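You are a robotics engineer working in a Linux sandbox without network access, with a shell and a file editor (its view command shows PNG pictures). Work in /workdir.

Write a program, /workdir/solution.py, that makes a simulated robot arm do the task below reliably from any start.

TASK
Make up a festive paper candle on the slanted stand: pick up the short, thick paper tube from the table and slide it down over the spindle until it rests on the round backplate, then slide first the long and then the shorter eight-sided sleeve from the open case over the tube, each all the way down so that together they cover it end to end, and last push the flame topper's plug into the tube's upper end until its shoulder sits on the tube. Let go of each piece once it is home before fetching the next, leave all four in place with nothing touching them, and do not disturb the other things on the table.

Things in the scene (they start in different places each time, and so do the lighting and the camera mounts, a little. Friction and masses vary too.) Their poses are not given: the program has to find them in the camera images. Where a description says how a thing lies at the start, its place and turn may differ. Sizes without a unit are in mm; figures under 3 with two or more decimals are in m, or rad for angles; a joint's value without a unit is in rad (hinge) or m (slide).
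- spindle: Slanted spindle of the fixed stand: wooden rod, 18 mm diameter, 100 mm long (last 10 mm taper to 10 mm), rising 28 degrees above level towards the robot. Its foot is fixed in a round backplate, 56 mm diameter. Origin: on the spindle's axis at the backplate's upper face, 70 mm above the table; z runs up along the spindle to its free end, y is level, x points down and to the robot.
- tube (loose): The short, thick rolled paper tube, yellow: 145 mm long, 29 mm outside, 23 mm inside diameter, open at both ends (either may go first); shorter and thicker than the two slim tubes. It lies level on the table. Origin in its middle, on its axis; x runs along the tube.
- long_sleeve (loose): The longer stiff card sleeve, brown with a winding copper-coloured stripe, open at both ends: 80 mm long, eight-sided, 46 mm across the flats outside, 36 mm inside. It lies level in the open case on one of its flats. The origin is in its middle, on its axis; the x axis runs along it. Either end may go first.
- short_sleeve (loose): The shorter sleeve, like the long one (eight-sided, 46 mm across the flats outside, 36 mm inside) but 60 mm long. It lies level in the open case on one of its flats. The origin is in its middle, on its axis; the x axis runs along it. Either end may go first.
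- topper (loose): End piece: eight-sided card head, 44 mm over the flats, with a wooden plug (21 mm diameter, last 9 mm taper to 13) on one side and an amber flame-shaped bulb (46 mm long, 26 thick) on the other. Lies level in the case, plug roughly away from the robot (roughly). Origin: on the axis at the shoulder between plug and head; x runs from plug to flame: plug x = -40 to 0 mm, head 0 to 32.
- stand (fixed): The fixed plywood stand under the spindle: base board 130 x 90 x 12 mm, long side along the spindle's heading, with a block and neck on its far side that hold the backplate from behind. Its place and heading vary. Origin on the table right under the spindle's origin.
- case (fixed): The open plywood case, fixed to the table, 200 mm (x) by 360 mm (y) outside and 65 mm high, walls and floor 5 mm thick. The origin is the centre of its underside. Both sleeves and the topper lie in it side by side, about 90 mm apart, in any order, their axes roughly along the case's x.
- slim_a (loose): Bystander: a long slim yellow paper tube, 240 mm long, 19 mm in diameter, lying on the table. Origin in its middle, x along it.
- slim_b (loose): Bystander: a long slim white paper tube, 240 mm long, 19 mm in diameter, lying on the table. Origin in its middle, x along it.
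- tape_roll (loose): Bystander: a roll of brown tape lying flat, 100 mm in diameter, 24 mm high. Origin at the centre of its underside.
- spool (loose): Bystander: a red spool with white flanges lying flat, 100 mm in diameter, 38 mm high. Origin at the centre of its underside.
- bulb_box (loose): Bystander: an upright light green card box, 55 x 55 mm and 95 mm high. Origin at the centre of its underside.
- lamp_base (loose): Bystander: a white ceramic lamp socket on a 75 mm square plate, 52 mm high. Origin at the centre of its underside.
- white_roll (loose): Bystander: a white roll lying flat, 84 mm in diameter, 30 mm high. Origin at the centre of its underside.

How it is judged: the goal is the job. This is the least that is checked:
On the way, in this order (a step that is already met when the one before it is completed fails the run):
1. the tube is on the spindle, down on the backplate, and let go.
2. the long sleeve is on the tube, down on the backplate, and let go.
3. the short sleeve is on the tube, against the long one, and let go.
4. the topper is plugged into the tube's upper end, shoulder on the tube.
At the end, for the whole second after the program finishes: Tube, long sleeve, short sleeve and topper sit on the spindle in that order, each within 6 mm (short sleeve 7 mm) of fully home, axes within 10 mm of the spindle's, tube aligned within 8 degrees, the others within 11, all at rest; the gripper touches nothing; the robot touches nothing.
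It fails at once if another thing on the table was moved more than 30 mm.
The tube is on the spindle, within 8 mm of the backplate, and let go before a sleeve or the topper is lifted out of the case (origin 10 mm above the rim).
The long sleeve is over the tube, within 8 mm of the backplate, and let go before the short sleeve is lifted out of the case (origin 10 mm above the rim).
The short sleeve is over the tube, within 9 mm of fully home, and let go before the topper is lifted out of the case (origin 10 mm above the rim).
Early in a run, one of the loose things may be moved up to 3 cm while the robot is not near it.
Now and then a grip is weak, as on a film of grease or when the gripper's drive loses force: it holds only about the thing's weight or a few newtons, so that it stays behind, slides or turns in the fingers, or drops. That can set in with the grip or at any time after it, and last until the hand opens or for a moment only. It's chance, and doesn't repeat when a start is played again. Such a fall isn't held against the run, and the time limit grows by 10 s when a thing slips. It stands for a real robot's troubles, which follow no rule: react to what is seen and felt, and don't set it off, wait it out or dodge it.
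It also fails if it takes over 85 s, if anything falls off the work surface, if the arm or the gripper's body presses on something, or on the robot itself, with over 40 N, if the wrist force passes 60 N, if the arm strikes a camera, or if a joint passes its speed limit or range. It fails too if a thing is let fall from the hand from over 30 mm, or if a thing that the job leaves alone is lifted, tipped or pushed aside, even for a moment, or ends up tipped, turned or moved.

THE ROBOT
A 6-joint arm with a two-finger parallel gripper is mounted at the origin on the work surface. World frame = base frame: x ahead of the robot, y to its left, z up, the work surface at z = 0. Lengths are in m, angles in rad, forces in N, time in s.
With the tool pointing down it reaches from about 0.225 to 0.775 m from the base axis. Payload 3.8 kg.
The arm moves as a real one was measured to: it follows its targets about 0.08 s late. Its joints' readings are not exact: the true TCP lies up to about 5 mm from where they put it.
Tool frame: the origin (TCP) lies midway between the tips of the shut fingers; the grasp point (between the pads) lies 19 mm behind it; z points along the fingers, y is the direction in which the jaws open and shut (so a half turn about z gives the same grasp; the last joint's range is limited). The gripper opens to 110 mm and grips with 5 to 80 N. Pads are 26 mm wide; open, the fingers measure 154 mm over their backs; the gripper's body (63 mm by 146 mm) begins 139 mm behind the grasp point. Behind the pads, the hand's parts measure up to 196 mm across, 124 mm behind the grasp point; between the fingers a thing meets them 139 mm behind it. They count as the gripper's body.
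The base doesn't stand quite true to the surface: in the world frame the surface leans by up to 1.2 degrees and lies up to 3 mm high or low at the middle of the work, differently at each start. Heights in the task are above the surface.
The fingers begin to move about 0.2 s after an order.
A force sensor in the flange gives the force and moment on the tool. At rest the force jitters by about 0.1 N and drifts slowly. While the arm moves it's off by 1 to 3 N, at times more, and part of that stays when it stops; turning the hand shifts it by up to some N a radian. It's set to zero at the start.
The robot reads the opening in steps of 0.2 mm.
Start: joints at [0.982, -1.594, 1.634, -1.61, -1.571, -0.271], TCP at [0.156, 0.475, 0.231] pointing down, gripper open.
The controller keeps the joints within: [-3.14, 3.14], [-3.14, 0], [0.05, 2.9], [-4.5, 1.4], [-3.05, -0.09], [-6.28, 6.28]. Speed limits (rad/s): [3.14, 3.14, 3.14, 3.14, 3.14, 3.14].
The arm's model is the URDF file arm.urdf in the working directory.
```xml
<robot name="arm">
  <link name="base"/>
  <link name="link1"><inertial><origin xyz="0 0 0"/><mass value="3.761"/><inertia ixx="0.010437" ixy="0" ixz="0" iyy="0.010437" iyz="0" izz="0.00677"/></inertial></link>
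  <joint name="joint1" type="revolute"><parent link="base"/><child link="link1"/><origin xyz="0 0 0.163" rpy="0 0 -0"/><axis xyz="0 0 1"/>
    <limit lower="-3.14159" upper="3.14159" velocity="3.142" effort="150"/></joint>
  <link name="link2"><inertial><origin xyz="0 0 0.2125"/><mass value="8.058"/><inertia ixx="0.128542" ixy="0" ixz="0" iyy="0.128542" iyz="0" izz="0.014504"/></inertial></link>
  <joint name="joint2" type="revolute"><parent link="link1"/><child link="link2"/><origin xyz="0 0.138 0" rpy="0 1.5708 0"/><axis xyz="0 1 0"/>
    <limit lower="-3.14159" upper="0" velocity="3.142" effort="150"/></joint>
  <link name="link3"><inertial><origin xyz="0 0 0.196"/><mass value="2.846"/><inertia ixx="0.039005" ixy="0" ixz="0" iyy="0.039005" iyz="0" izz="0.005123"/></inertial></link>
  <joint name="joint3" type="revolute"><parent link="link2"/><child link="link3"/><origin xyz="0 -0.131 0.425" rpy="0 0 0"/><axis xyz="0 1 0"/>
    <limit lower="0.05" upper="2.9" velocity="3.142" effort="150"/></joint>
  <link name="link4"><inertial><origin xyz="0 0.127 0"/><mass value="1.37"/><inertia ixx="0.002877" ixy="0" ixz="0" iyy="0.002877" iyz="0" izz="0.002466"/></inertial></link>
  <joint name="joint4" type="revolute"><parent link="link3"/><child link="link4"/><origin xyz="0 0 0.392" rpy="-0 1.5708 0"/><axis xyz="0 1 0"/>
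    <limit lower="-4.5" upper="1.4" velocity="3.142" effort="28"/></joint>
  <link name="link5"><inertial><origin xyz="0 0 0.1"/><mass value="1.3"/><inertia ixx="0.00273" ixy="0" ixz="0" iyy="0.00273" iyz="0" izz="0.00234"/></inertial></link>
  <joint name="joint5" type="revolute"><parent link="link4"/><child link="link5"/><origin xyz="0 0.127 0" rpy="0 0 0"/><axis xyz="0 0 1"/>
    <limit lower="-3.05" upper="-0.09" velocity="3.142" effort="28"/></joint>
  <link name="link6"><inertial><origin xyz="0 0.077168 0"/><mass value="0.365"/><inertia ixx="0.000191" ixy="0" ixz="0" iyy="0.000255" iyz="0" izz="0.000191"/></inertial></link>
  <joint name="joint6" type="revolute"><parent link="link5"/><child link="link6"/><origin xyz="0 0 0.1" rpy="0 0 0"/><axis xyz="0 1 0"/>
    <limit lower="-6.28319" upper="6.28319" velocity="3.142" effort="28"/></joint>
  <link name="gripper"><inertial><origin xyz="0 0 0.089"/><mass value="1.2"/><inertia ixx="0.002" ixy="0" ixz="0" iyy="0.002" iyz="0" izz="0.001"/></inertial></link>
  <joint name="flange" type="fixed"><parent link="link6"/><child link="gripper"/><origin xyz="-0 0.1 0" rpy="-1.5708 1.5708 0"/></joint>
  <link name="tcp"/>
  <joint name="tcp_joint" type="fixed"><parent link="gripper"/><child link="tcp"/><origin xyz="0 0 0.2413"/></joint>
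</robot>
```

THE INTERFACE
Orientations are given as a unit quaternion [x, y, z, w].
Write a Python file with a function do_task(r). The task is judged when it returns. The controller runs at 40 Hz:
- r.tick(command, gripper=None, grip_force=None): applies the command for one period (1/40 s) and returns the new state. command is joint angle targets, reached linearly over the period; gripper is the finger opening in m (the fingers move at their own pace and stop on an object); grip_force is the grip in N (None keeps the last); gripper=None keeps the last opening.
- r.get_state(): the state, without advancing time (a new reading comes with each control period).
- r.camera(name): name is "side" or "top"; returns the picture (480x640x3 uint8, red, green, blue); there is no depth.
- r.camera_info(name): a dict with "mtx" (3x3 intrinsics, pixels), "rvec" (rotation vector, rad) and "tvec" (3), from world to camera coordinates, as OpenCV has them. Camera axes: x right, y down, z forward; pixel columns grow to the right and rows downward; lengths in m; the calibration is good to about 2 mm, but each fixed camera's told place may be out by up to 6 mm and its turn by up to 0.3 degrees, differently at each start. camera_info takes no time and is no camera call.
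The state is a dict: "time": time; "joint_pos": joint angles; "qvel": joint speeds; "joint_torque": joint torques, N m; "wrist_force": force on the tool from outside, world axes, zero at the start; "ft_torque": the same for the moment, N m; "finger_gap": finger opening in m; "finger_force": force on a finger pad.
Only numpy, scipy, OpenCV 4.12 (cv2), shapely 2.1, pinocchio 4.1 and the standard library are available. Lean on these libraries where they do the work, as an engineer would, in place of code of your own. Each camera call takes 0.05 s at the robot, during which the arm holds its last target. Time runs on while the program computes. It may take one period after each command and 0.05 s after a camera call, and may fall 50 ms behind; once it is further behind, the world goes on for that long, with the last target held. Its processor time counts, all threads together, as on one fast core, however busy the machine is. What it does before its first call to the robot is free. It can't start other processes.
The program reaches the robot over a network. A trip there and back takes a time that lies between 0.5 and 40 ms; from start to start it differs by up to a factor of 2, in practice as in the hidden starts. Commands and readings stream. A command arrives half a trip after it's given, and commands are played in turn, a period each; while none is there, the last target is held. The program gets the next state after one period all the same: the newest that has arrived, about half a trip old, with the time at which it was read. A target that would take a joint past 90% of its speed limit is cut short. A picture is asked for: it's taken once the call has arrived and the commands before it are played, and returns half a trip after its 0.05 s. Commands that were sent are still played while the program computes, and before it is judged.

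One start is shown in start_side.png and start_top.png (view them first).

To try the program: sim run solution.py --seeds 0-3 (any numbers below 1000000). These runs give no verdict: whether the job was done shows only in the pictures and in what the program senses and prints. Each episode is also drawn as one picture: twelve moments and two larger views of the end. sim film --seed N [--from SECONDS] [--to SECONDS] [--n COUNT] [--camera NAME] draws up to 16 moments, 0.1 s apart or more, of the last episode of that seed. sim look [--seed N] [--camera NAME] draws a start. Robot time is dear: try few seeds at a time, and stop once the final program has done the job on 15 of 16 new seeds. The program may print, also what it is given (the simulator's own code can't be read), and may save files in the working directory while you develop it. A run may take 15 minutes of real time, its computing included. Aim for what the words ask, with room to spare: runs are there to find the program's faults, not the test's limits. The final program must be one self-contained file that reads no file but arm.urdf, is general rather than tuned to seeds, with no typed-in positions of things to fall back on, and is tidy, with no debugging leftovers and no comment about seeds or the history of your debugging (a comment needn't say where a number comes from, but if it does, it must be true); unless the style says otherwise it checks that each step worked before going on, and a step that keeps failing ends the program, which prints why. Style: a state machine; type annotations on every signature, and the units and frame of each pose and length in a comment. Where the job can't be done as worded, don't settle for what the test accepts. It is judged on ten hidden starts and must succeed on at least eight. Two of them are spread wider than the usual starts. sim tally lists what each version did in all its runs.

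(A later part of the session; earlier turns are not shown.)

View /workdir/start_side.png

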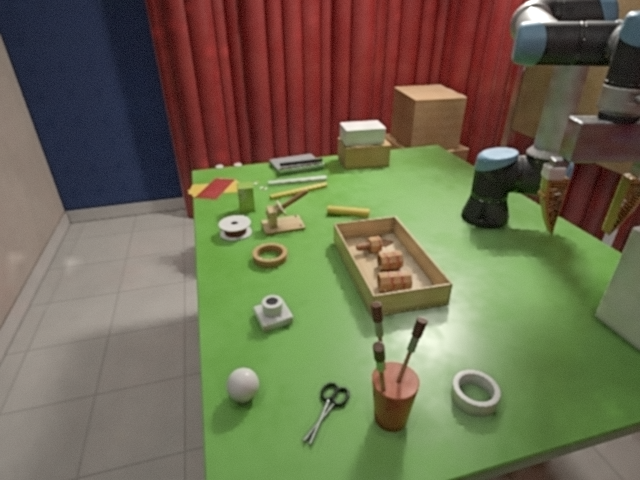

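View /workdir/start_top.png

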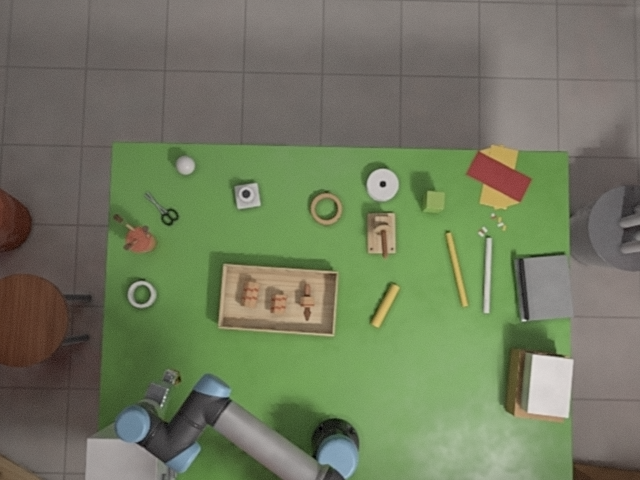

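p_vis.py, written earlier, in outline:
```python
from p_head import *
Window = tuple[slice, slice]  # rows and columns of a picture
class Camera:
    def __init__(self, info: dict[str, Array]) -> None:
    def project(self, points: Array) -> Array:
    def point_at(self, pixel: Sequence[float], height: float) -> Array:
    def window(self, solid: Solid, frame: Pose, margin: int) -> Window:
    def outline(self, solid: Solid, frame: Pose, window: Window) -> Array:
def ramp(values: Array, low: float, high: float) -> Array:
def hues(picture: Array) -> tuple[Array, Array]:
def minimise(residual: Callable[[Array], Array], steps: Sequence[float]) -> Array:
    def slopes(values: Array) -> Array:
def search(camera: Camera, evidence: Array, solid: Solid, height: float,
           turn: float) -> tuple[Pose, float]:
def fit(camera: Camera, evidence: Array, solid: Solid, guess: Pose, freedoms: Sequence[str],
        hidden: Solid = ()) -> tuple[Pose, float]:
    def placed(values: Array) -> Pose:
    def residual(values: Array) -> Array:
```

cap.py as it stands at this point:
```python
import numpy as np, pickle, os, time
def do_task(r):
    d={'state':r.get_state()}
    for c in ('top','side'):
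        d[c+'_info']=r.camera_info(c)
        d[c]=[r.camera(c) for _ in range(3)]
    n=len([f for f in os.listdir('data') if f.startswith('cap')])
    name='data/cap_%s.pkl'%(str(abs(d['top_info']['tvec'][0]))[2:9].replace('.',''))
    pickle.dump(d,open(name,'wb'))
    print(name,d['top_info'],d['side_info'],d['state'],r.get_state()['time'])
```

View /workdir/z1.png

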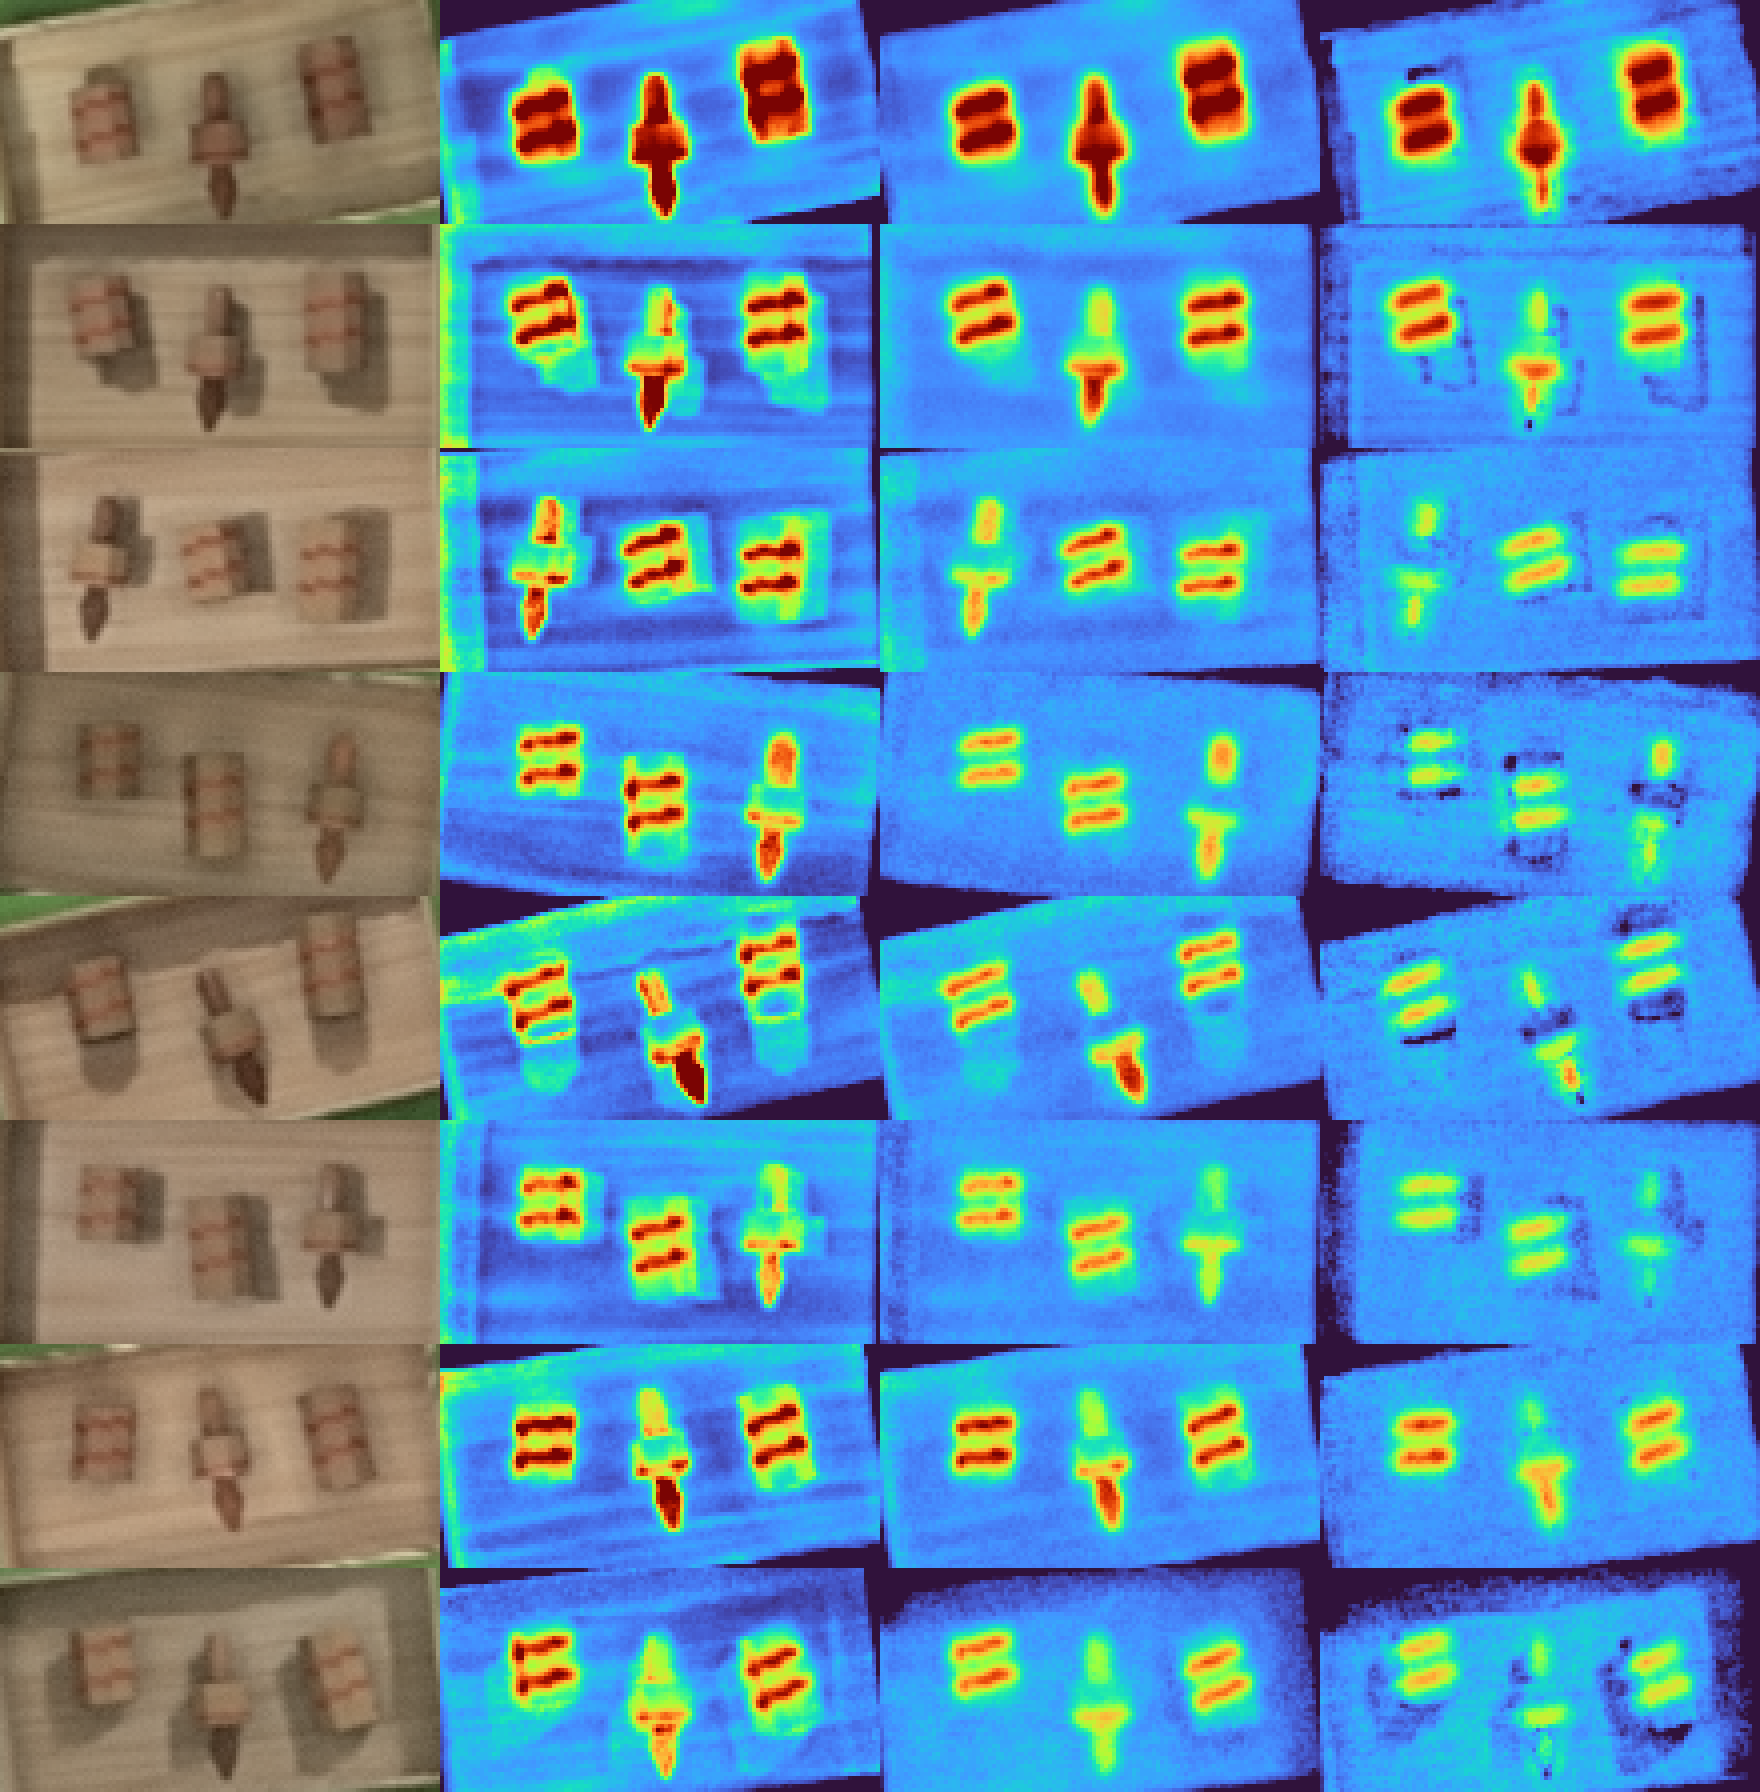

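```bash
cd /workdir; cat > v4.py <<'E'
from p_vis import *
import pickle
D=[pickle.load(open(f'data/s{s}.pkl','rb')) for s in range(4)]
rows=[]
for s in (3,5,6,7,13,18,25,22):
    im=np.mean(D[s]['side'],0) if s<4 else cv2.imread(f'looks/side_{s}.png')[...,::-1]
    red,yel=hues(im)
    w=(slice(225,370),slice(325,485))
    r=[im[w][...,::-1].astype(np.uint8)]
    for k in (0.4,):
        f=(red-k*yel)[w];f=f-np.median(f[red[w]>0.03])
        r.append(cv2.applyColorMap((ramp(f,-.05,.2)*255).astype(np.uint8),cv2.COLORMAP_TURBO))
    rows.append(np.hstack(r))
cv2.imwrite('z1.png',cv2.resize(np.hstack([np.vstack(rows[:4]),np.vstack(rows[4:])]),None,fx=3,fy=3,interpolation=cv2.INTER_NEAREST))
E
python3 v4.py
```

View /workdir/z1.png

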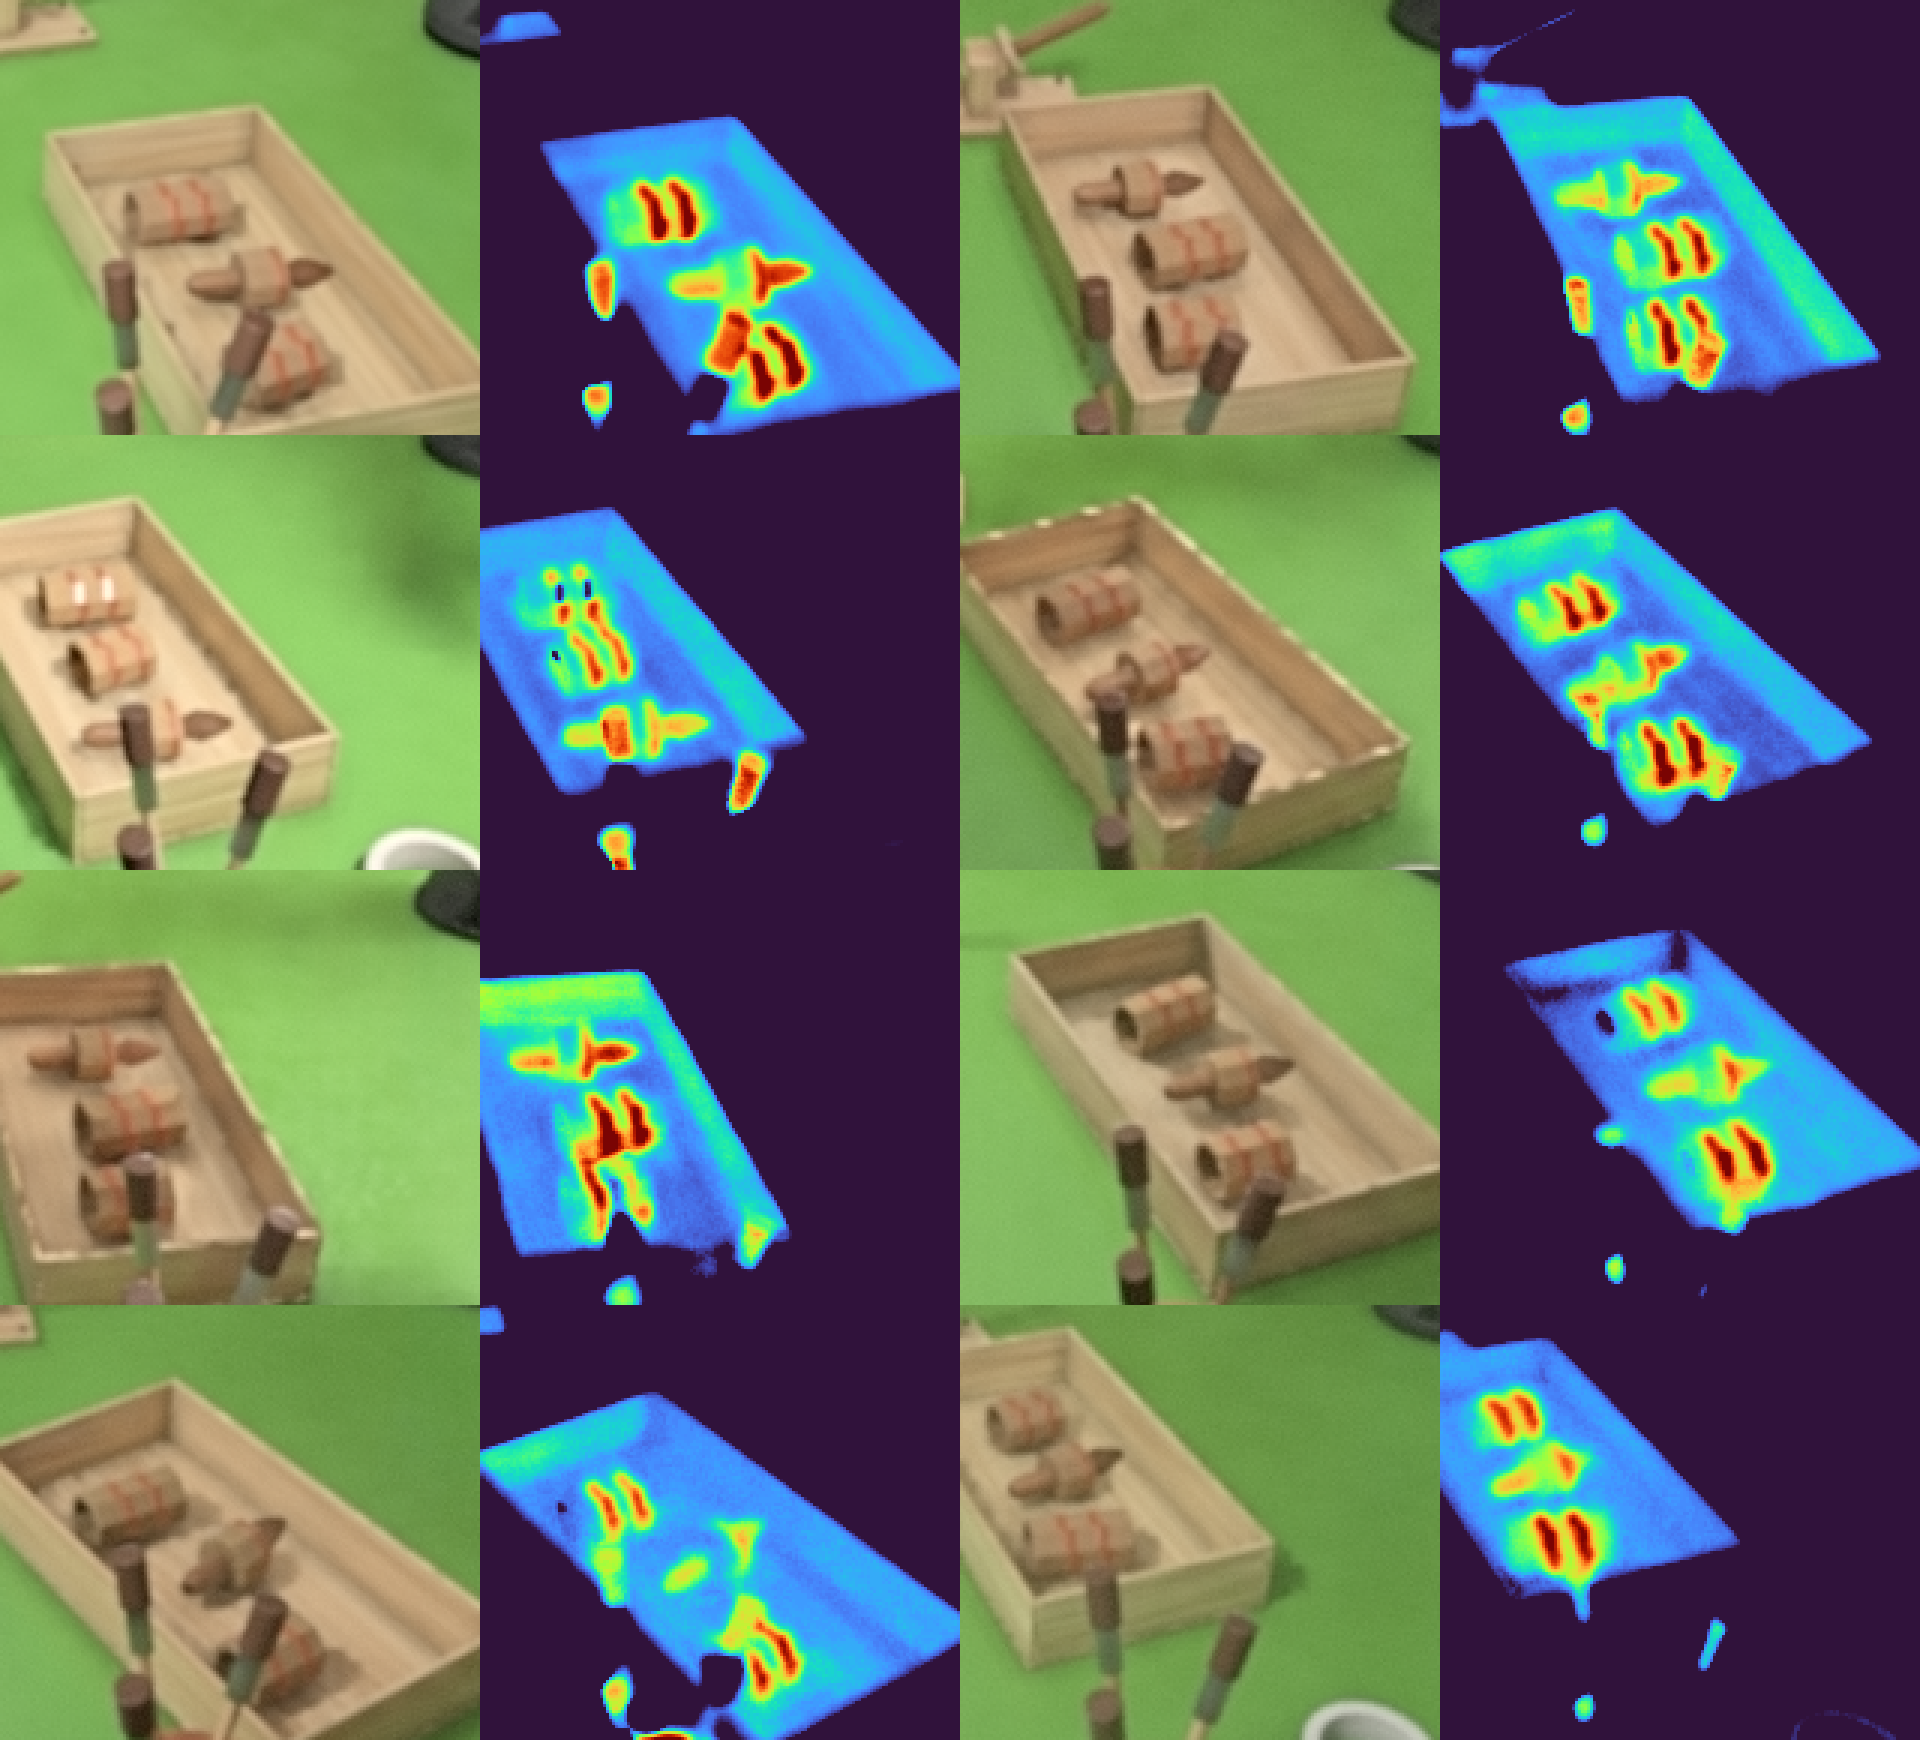

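```bash
cd /workdir; sed -i "s/^    name=.*/    name='data\/last.pkl'/; s/^    print.*//" cap.py; for s in 5 6 7 13 15 17 18 20 21 22 25 26; do sim run cap.py --seeds $s >/dev/null; mv data/last.pkl data/s$s.pkl; done; ls data
cat > v5.py <<'E'
from p_vis import *
import pickle
tiles=[]
for s in (0,1,2,3,5,6,7,13,15,17,18,20,21,22,25,26):
    d=pickle.load(open(f'data/s{s}.pkl','rb'));cam=Camera(d['top_info']);im=np.mean(d['top'],0)
    red,yel=hues(im);g=-.3
    case,m1=search(cam,ramp(red,g+.15,g+.45),[CASE],0,np.pi)
    c=cam.project(case.translation).astype(int);w=(slice(c[1]-24,c[1]+24),slice(c[0]-48,c[0]+48))
    v=im[w][...,::-1];tiles.append(np.clip((v-v.mean())*2+140,0,255).astype(np.uint8))
cv2.imwrite('z1.png',cv2.resize(np.vstack([np.hstack(tiles[i:i+4]) for i in range(0,16,4)]),None,fx=5,fy=5,interpolation=cv2.INTER_CUBIC))
E
python3 v5.py
```

View /workdir/z1.png

```text
s0.pkl
s1.pkl
s13.pkl
s15.pkl
s17.pkl
s18.pkl
s2.pkl
s20.pkl
s21.pkl
s22.pkl
s25.pkl
s26.pkl
s3.pkl
s5.pkl
s6.pkl
s7.pkl
```

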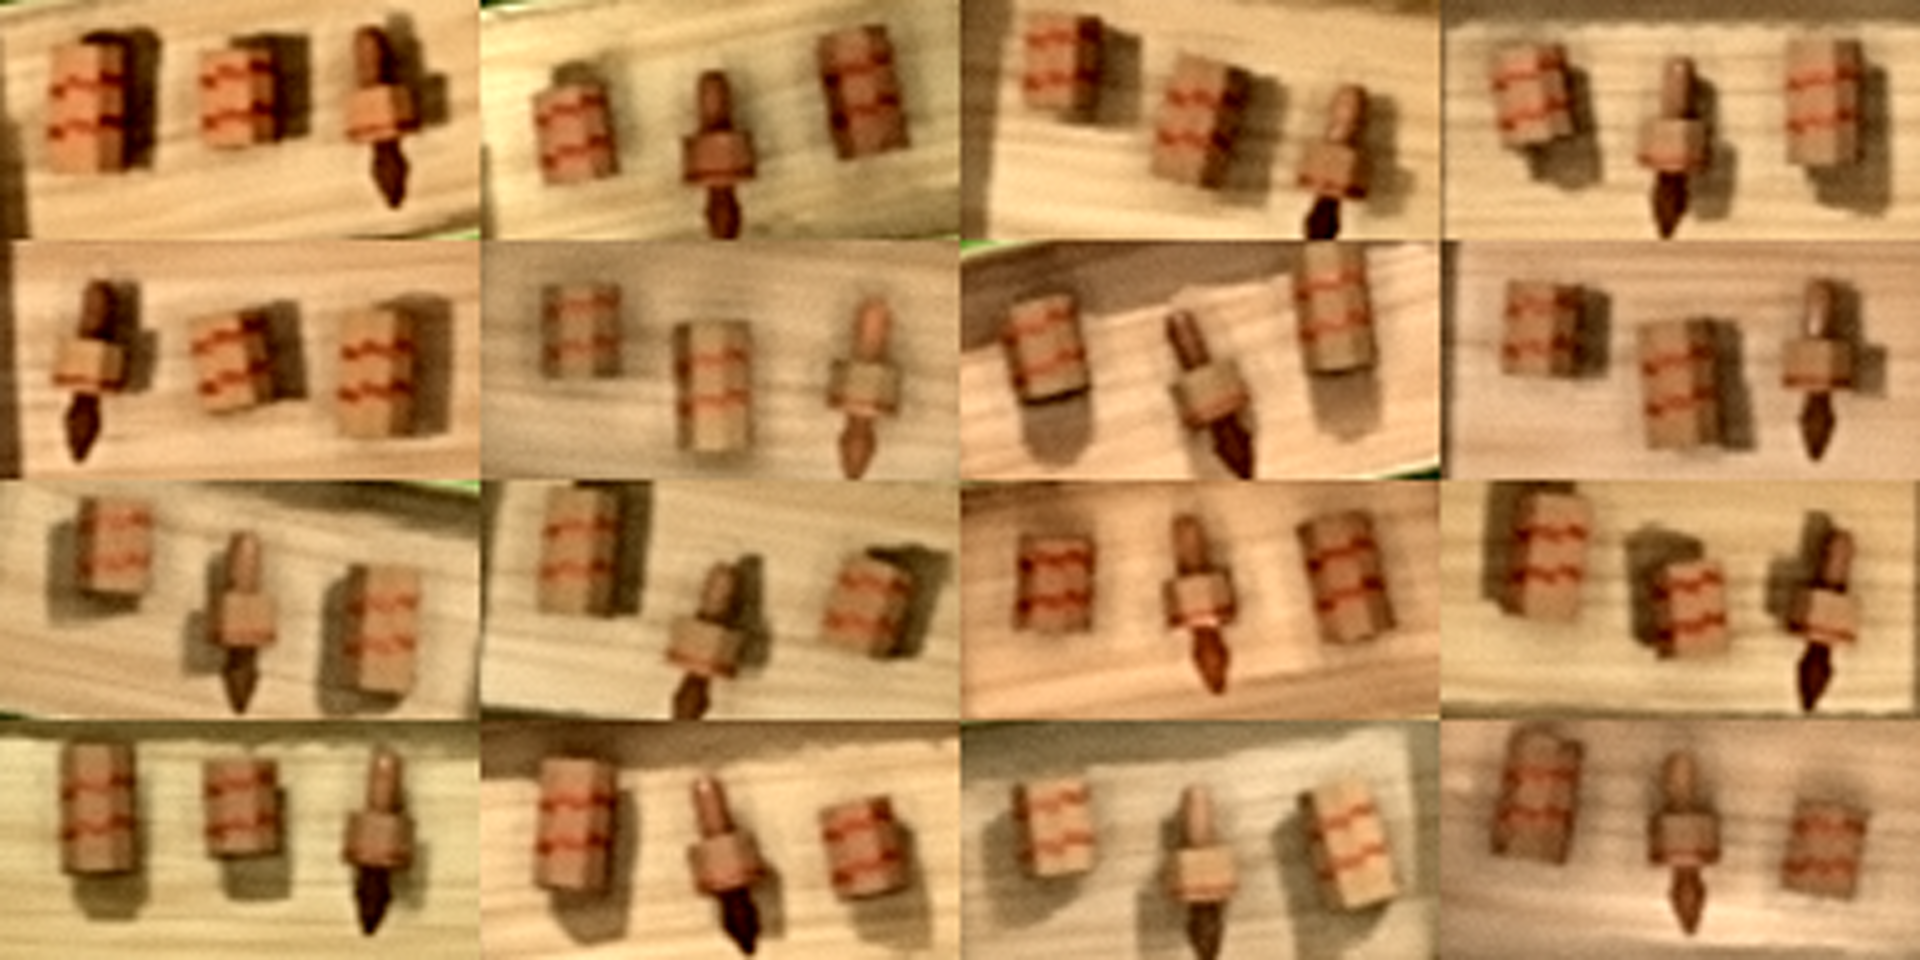

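```bash
cd /workdir; cat > p_vis2.py <<'E'
from p_vis import *
from itertools import product
from scipy.spatial.transform import Rotation
from shapely import MultiPoint, union_all
import shapely

STRIPES = [transform(pose(x=x, yaw=0.2), box((-0.003, 0.003), (-0.022, 0.022), (0.0, 0.02))) for x in (-0.014, 0.012)]
TMARKS = [TOPPER.solid[0], lathe((0.026, 0.032), (0.032, 0.044), sides=8), TOPPER.solid[2]]
TMARKS[1]=lathe((0.026, 0.044), (0.032, 0.044), sides=8)

class View:
    def __init__(self, camera, picture):
        self.camera = camera
        logs = np.log(cv2.GaussianBlur(picture.astype(np.float32), (0, 0), 0.5) + 4)
        self.red, self.yellow = logs[..., 0] - logs[..., 1], logs[..., 1] - logs[..., 2]
        tones = cv2.merge([logs[..., 1], 2 * self.red])
        self.slopes = cv2.merge([cv2.Sobel(tones, -1, *order, scale=1 / 8) for order in ((1, 0), (0, 1))])

    def rim(self, solid, frame):
        hulls = []
        for part in solid:
            pixels = self.camera.project(transform(frame, part)).astype(np.float32)
            order = cv2.convexHull(pixels, returnPoints=False).ravel()
            hulls.append((part[order], pixels[order]))
        inner = union_all([shapely.Polygon(p) for _, p in hulls]).buffer(-0.5)
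        pairs = []
        for corners, pixels in hulls:
            corners = np.vstack([corners, corners[:1]])
            run = np.r_[0, np.cumsum(np.linalg.norm(np.roll(pixels, -1, 0) - pixels, axis=1))]
            marks = np.linspace(0, run[-1], int(run[-1]) + 2)
            points = np.stack([np.interp(marks, run, c) for c in corners.T], 1)
            pairs.append(np.stack([points[:-1], points[1:]]))
        pairs = np.concatenate(pairs, 1)
        middles = self.camera.project(transform(frame, pairs.mean(0)))
        return pairs[:, ~shapely.contains_xy(inner, *middles.T)]

    def edge_scores(self, rim, rotations, places):
        start, end = (self.camera.project(points @ rotations.transpose(0, 2, 1) + places[:, None]).astype(np.float32) for points in rim)
        along = end - start
        along /= np.linalg.norm(along, axis=2, keepdims=True) + 1e-6
        slopes = cv2.remap(self.slopes, (start + end) / 2, None, cv2.INTER_LINEAR)
        du, dv, tu, tv = slopes[..., :2], slopes[..., 2:], along[..., :1], along[..., 1:]
        across = np.linalg.norm(du * tv - dv * tu, axis=2)
        lengthwise = np.linalg.norm(du * tu + dv * tv, axis=2)
        return ((across - lengthwise) / (np.hypot(across, lengthwise) + 0.04)).mean(1)

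def trace(views, solid, guess, **spans):
    names = ("x", "y", "z", "roll", "pitch", "yaw")
    frame = guess
    for share, count in ((1.0, 9), (0.25, 5), (0.08, 5)):
        grid = np.array(list(product(*[np.linspace(-1, 1, count) * spans[n] * share if n in spans else [0.0] for n in names])))
        rotations = frame.rotation @ Rotation.from_euler("xyz", grid[:, 3:]).as_matrix()
        places = transform(frame, grid[:, :3])
        scores = np.mean([v.edge_scores(v.rim(solid, frame), rotations, places) for v in views], 0)
        best = int(scores.argmax())
        frame = Pose(rotations[best], places[best])
    return frame, float(scores[best])

def spot(camera, evidence, area, marks, middle, turn, count):
    scores=[];yaws=np.arange(0,turn,np.radians(10))
    window=camera.window([box((-.08,.08),(-.08,.08),(0,0))] if turn>4 else [box((-.045,.045),(-.045,.045),(0,0))],pose(*middle),0)
    for yaw in yaws:
        t=cv2.GaussianBlur(camera.outline(marks,pose(*middle,yaw=yaw),window),(0,0),1.0)
        t=t-cv2.GaussianBlur(t,(0,0),4)
        scores.append(cv2.matchTemplate(evidence[area],t/(t*t).sum(),cv2.TM_CCORR))
    best,which=np.max(scores,0),np.argmax(scores,0);out=[]
    for _ in range(count):
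        _,sc,_,corner=cv2.minMaxLoc(best)
        pixel=camera.project(middle)+corner+(area[1].start-window[1].start,area[0].start-window[0].start)
        out.append((pose(*camera.point_at(pixel,middle[2]),yaw=yaws[which[corner[::-1]]]),sc))
        cv2.circle(best,corner,13,0,-1)
    return out
E
cat > t2.py <<'E'
from p_vis2 import *
import pickle,time
tiles=[]
for s in (0,1,2,3,5,6,7,13,15,17,18,20,21,22,25,26):
    d=pickle.load(open(f'data/s{s}.pkl','rb'));cam=Camera(d['top_info']);im=np.mean(d['top'][:2],0);sim=np.mean(d['side'][:2],0)
    t=time.process_time()
    T=View(cam,im);S=View(Camera(d['side_info']),sim);g=-.3
    case,m1=search(cam,ramp(T.red,g+.1,g+.35),[CASE],0,np.pi)
    c2,m2=fit(S.camera,ramp(S.red,g+.1,g+.3),[CASE],case,('x','y'))
    c1,_=trace([T],[CASE],case,x=.004,y=.004,yaw=.01)
    c3,m3=trace([S],[CASE],c2,x=.006,y=.01,z=.006)
    S.camera.centre-=c3.translation-case.translation
    w=cam.window([CASE],case,0); ins=cam.outline([CASE],case,w)>.9
    cop=T.red-.45*T.yellow;cop=ramp(cop-np.median(cop[w][ins]),0,.2)*cam.outline([CASE],case,(slice(0,480),slice(0,640)))
    area=cam.window([CASE],case,20);mid=case.translation+(0,0,.028)
    sl=spot(cam,cop,area,STRIPES,mid,np.pi,3);tp=spot(cam,cop,area,TMARKS,mid,2*np.pi,2)
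    out=[];msg=''
    for vs in ([T],[S],[T,S]):
        R=[[trace(vs,p.solid,f,x=.007,y=.004,yaw=.2) for p in (LONG_SLEEVE,SHORT_SLEEVE)] for f,_ in sl[:2]]
        mg=R[0][0][1]+R[1][1][1]-R[0][1][1]-R[1][0][1];msg+=f' {mg:+.2f}'
    i=0 if mg>0 else 1
    f,m=trace([T,S],TOPPER.solid,tp[0][0],x=.007,y=.004,yaw=.15)
    out=[(LONG_SLEEVE.solid,R[i][0][0]),(SHORT_SLEEVE.solid,R[1-i][1][0]),(TOPPER.solid,f)]
    print(s,((c3.translation-case.translation)*1e3).round(0),np.round([x[1] for x in sl+tp],2),msg,np.round([R[i][0][1],R[i][1][1],R[1-i][1][1],R[1-i][0][1],m],2),np.round([np.degrees(heading(sl[j][0].inverse()*R[j][k][0])) for j,k in((i,0),(1-i,1))]),round(time.process_time()-t,2))
    v=cv2.resize(np.clip((im-130)*1.7+130,0,255).astype(np.uint8),None,fx=5,fy=5,interpolation=cv2.INTER_CUBIC)
    for so,f in out:
        for part in so: cv2.polylines(v,[cv2.convexHull(((cam.project(transform(f,part))+.5)*5*16-8).astype(np.int32))],True,(0,0,255),1,cv2.LINE_AA,4)
    c=cam.project(case.translation).astype(int)*5
    tiles.append(v[c[1]-140:c[1]+140,c[0]-240:c[0]+240])
cv2.imwrite('z1.png',np.vstack([np.hstack(tiles[i:i+4]) for i in range(0,16,4)])[...,::-1])
E
OMP_NUM_THREADS=1 python3 t2.py
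```

View /workdir/z1.png

```text
0 [-6. -5.  4.] [1.38 1.19 0.66 0.84 0.64]  -0.13 -0.17 -0.16 [0.35 0.31 0.35 0.22 0.4 ] [10.  8.] 1.08
1 [  3. -18.  -6.] [1.46 1.2  1.12 1.11 1.01]  -0.18 -0.20 -0.19 [0.58 0.47 0.49 0.4  0.51] [ 1. -1.] 0.86
2 [-0.  5. -1.] [1.55 1.47 0.77 0.85 0.61]  -0.12 -0.18 -0.18 [0.45 0.38 0.43 0.33 0.44] [-3.  7.] 0.79
3 [ 0.  8. -2.] [1.45 1.44 0.77 0.9  0.59]  -0.13 +0.06 -0.05 [0.34 0.36 0.32 0.25 0.46] [2. 1.] 0.83
5 [-5. -9. -6.] [1.31 1.21 0.54 0.79 0.53]  -0.15 -0.19 -0.23 [0.29 0.21 0.37 0.21 0.44] [-2.  0.] 0.57
6 [-4. -3. -8.] [1.17 1.15 0.53 0.83 0.54]  +0.17 +0.22 +0.21 [0.42 0.38 0.42 0.25 0.46] [2. 1.] 0.88
7 [-3.  2.  7.] [1.16 1.15 0.73 0.95 0.52]  +0.13 +0.19 +0.19 [0.42 0.36 0.39 0.25 0.47] [-1.  8.] 0.64
13 [-20. -22.  -6.] [1.13 1.12 0.47 0.49 0.43]  -0.25 -0.15 -0.21 [0.43 0.38 0.38 0.22 0.45] [2. 6.] 0.61
15 [ -3. -12.  -8.] [1.21 1.1  0.47 0.53 0.46]  -0.07 -0.29 -0.21 [0.47 0.4  0.48 0.34 0.43] [-2. -0.] 0.67
17 [  3. -13.   3.] [1.33 1.18 0.55 0.57 0.46]  -0.16 -0.17 -0.14 [0.43 0.36 0.33 0.26 0.4 ] [ 6. -0.] 0.63
18 [3. 4. 6.] [1.42 1.25 0.7  0.85 0.58]  -0.17 -0.18 -0.19 [0.49 0.42 0.39 0.28 0.43] [ 5. -2.] 0.68
20 [ 7.  1. -8.] [1.54 1.43 0.8  0.94 0.65]  -0.02 -0.26 -0.16 [0.48 0.39 0.35 0.28 0.38] [3. 3.] 0.78
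21 [-10.  -5.  -1.] [1.36 1.21 0.65 0.67 0.58]  -0.23 -0.19 -0.23 [0.46 0.41 0.48 0.3  0.44] [0. 3.] 0.84
22 [1. 5. 4.] [1.52 1.41 0.91 0.98 0.73]  -0.16 -0.22 -0.23 [0.4  0.35 0.44 0.25 0.45] [5. 3.] 0.79
25 [7. 7. 3.] [1.22 1.12 0.48 0.53 0.39]  -0.13 -0.22 -0.17 [0.36 0.32 0.38 0.25 0.41] [2. 7.] 0.85
26 [10. -2. -6.] [1.39 1.33 0.62 0.63 0.47]  +0.13 +0.15 +0.16 [0.4  0.4  0.5  0.34 0.44] [ 0. -1.] 0.86
```

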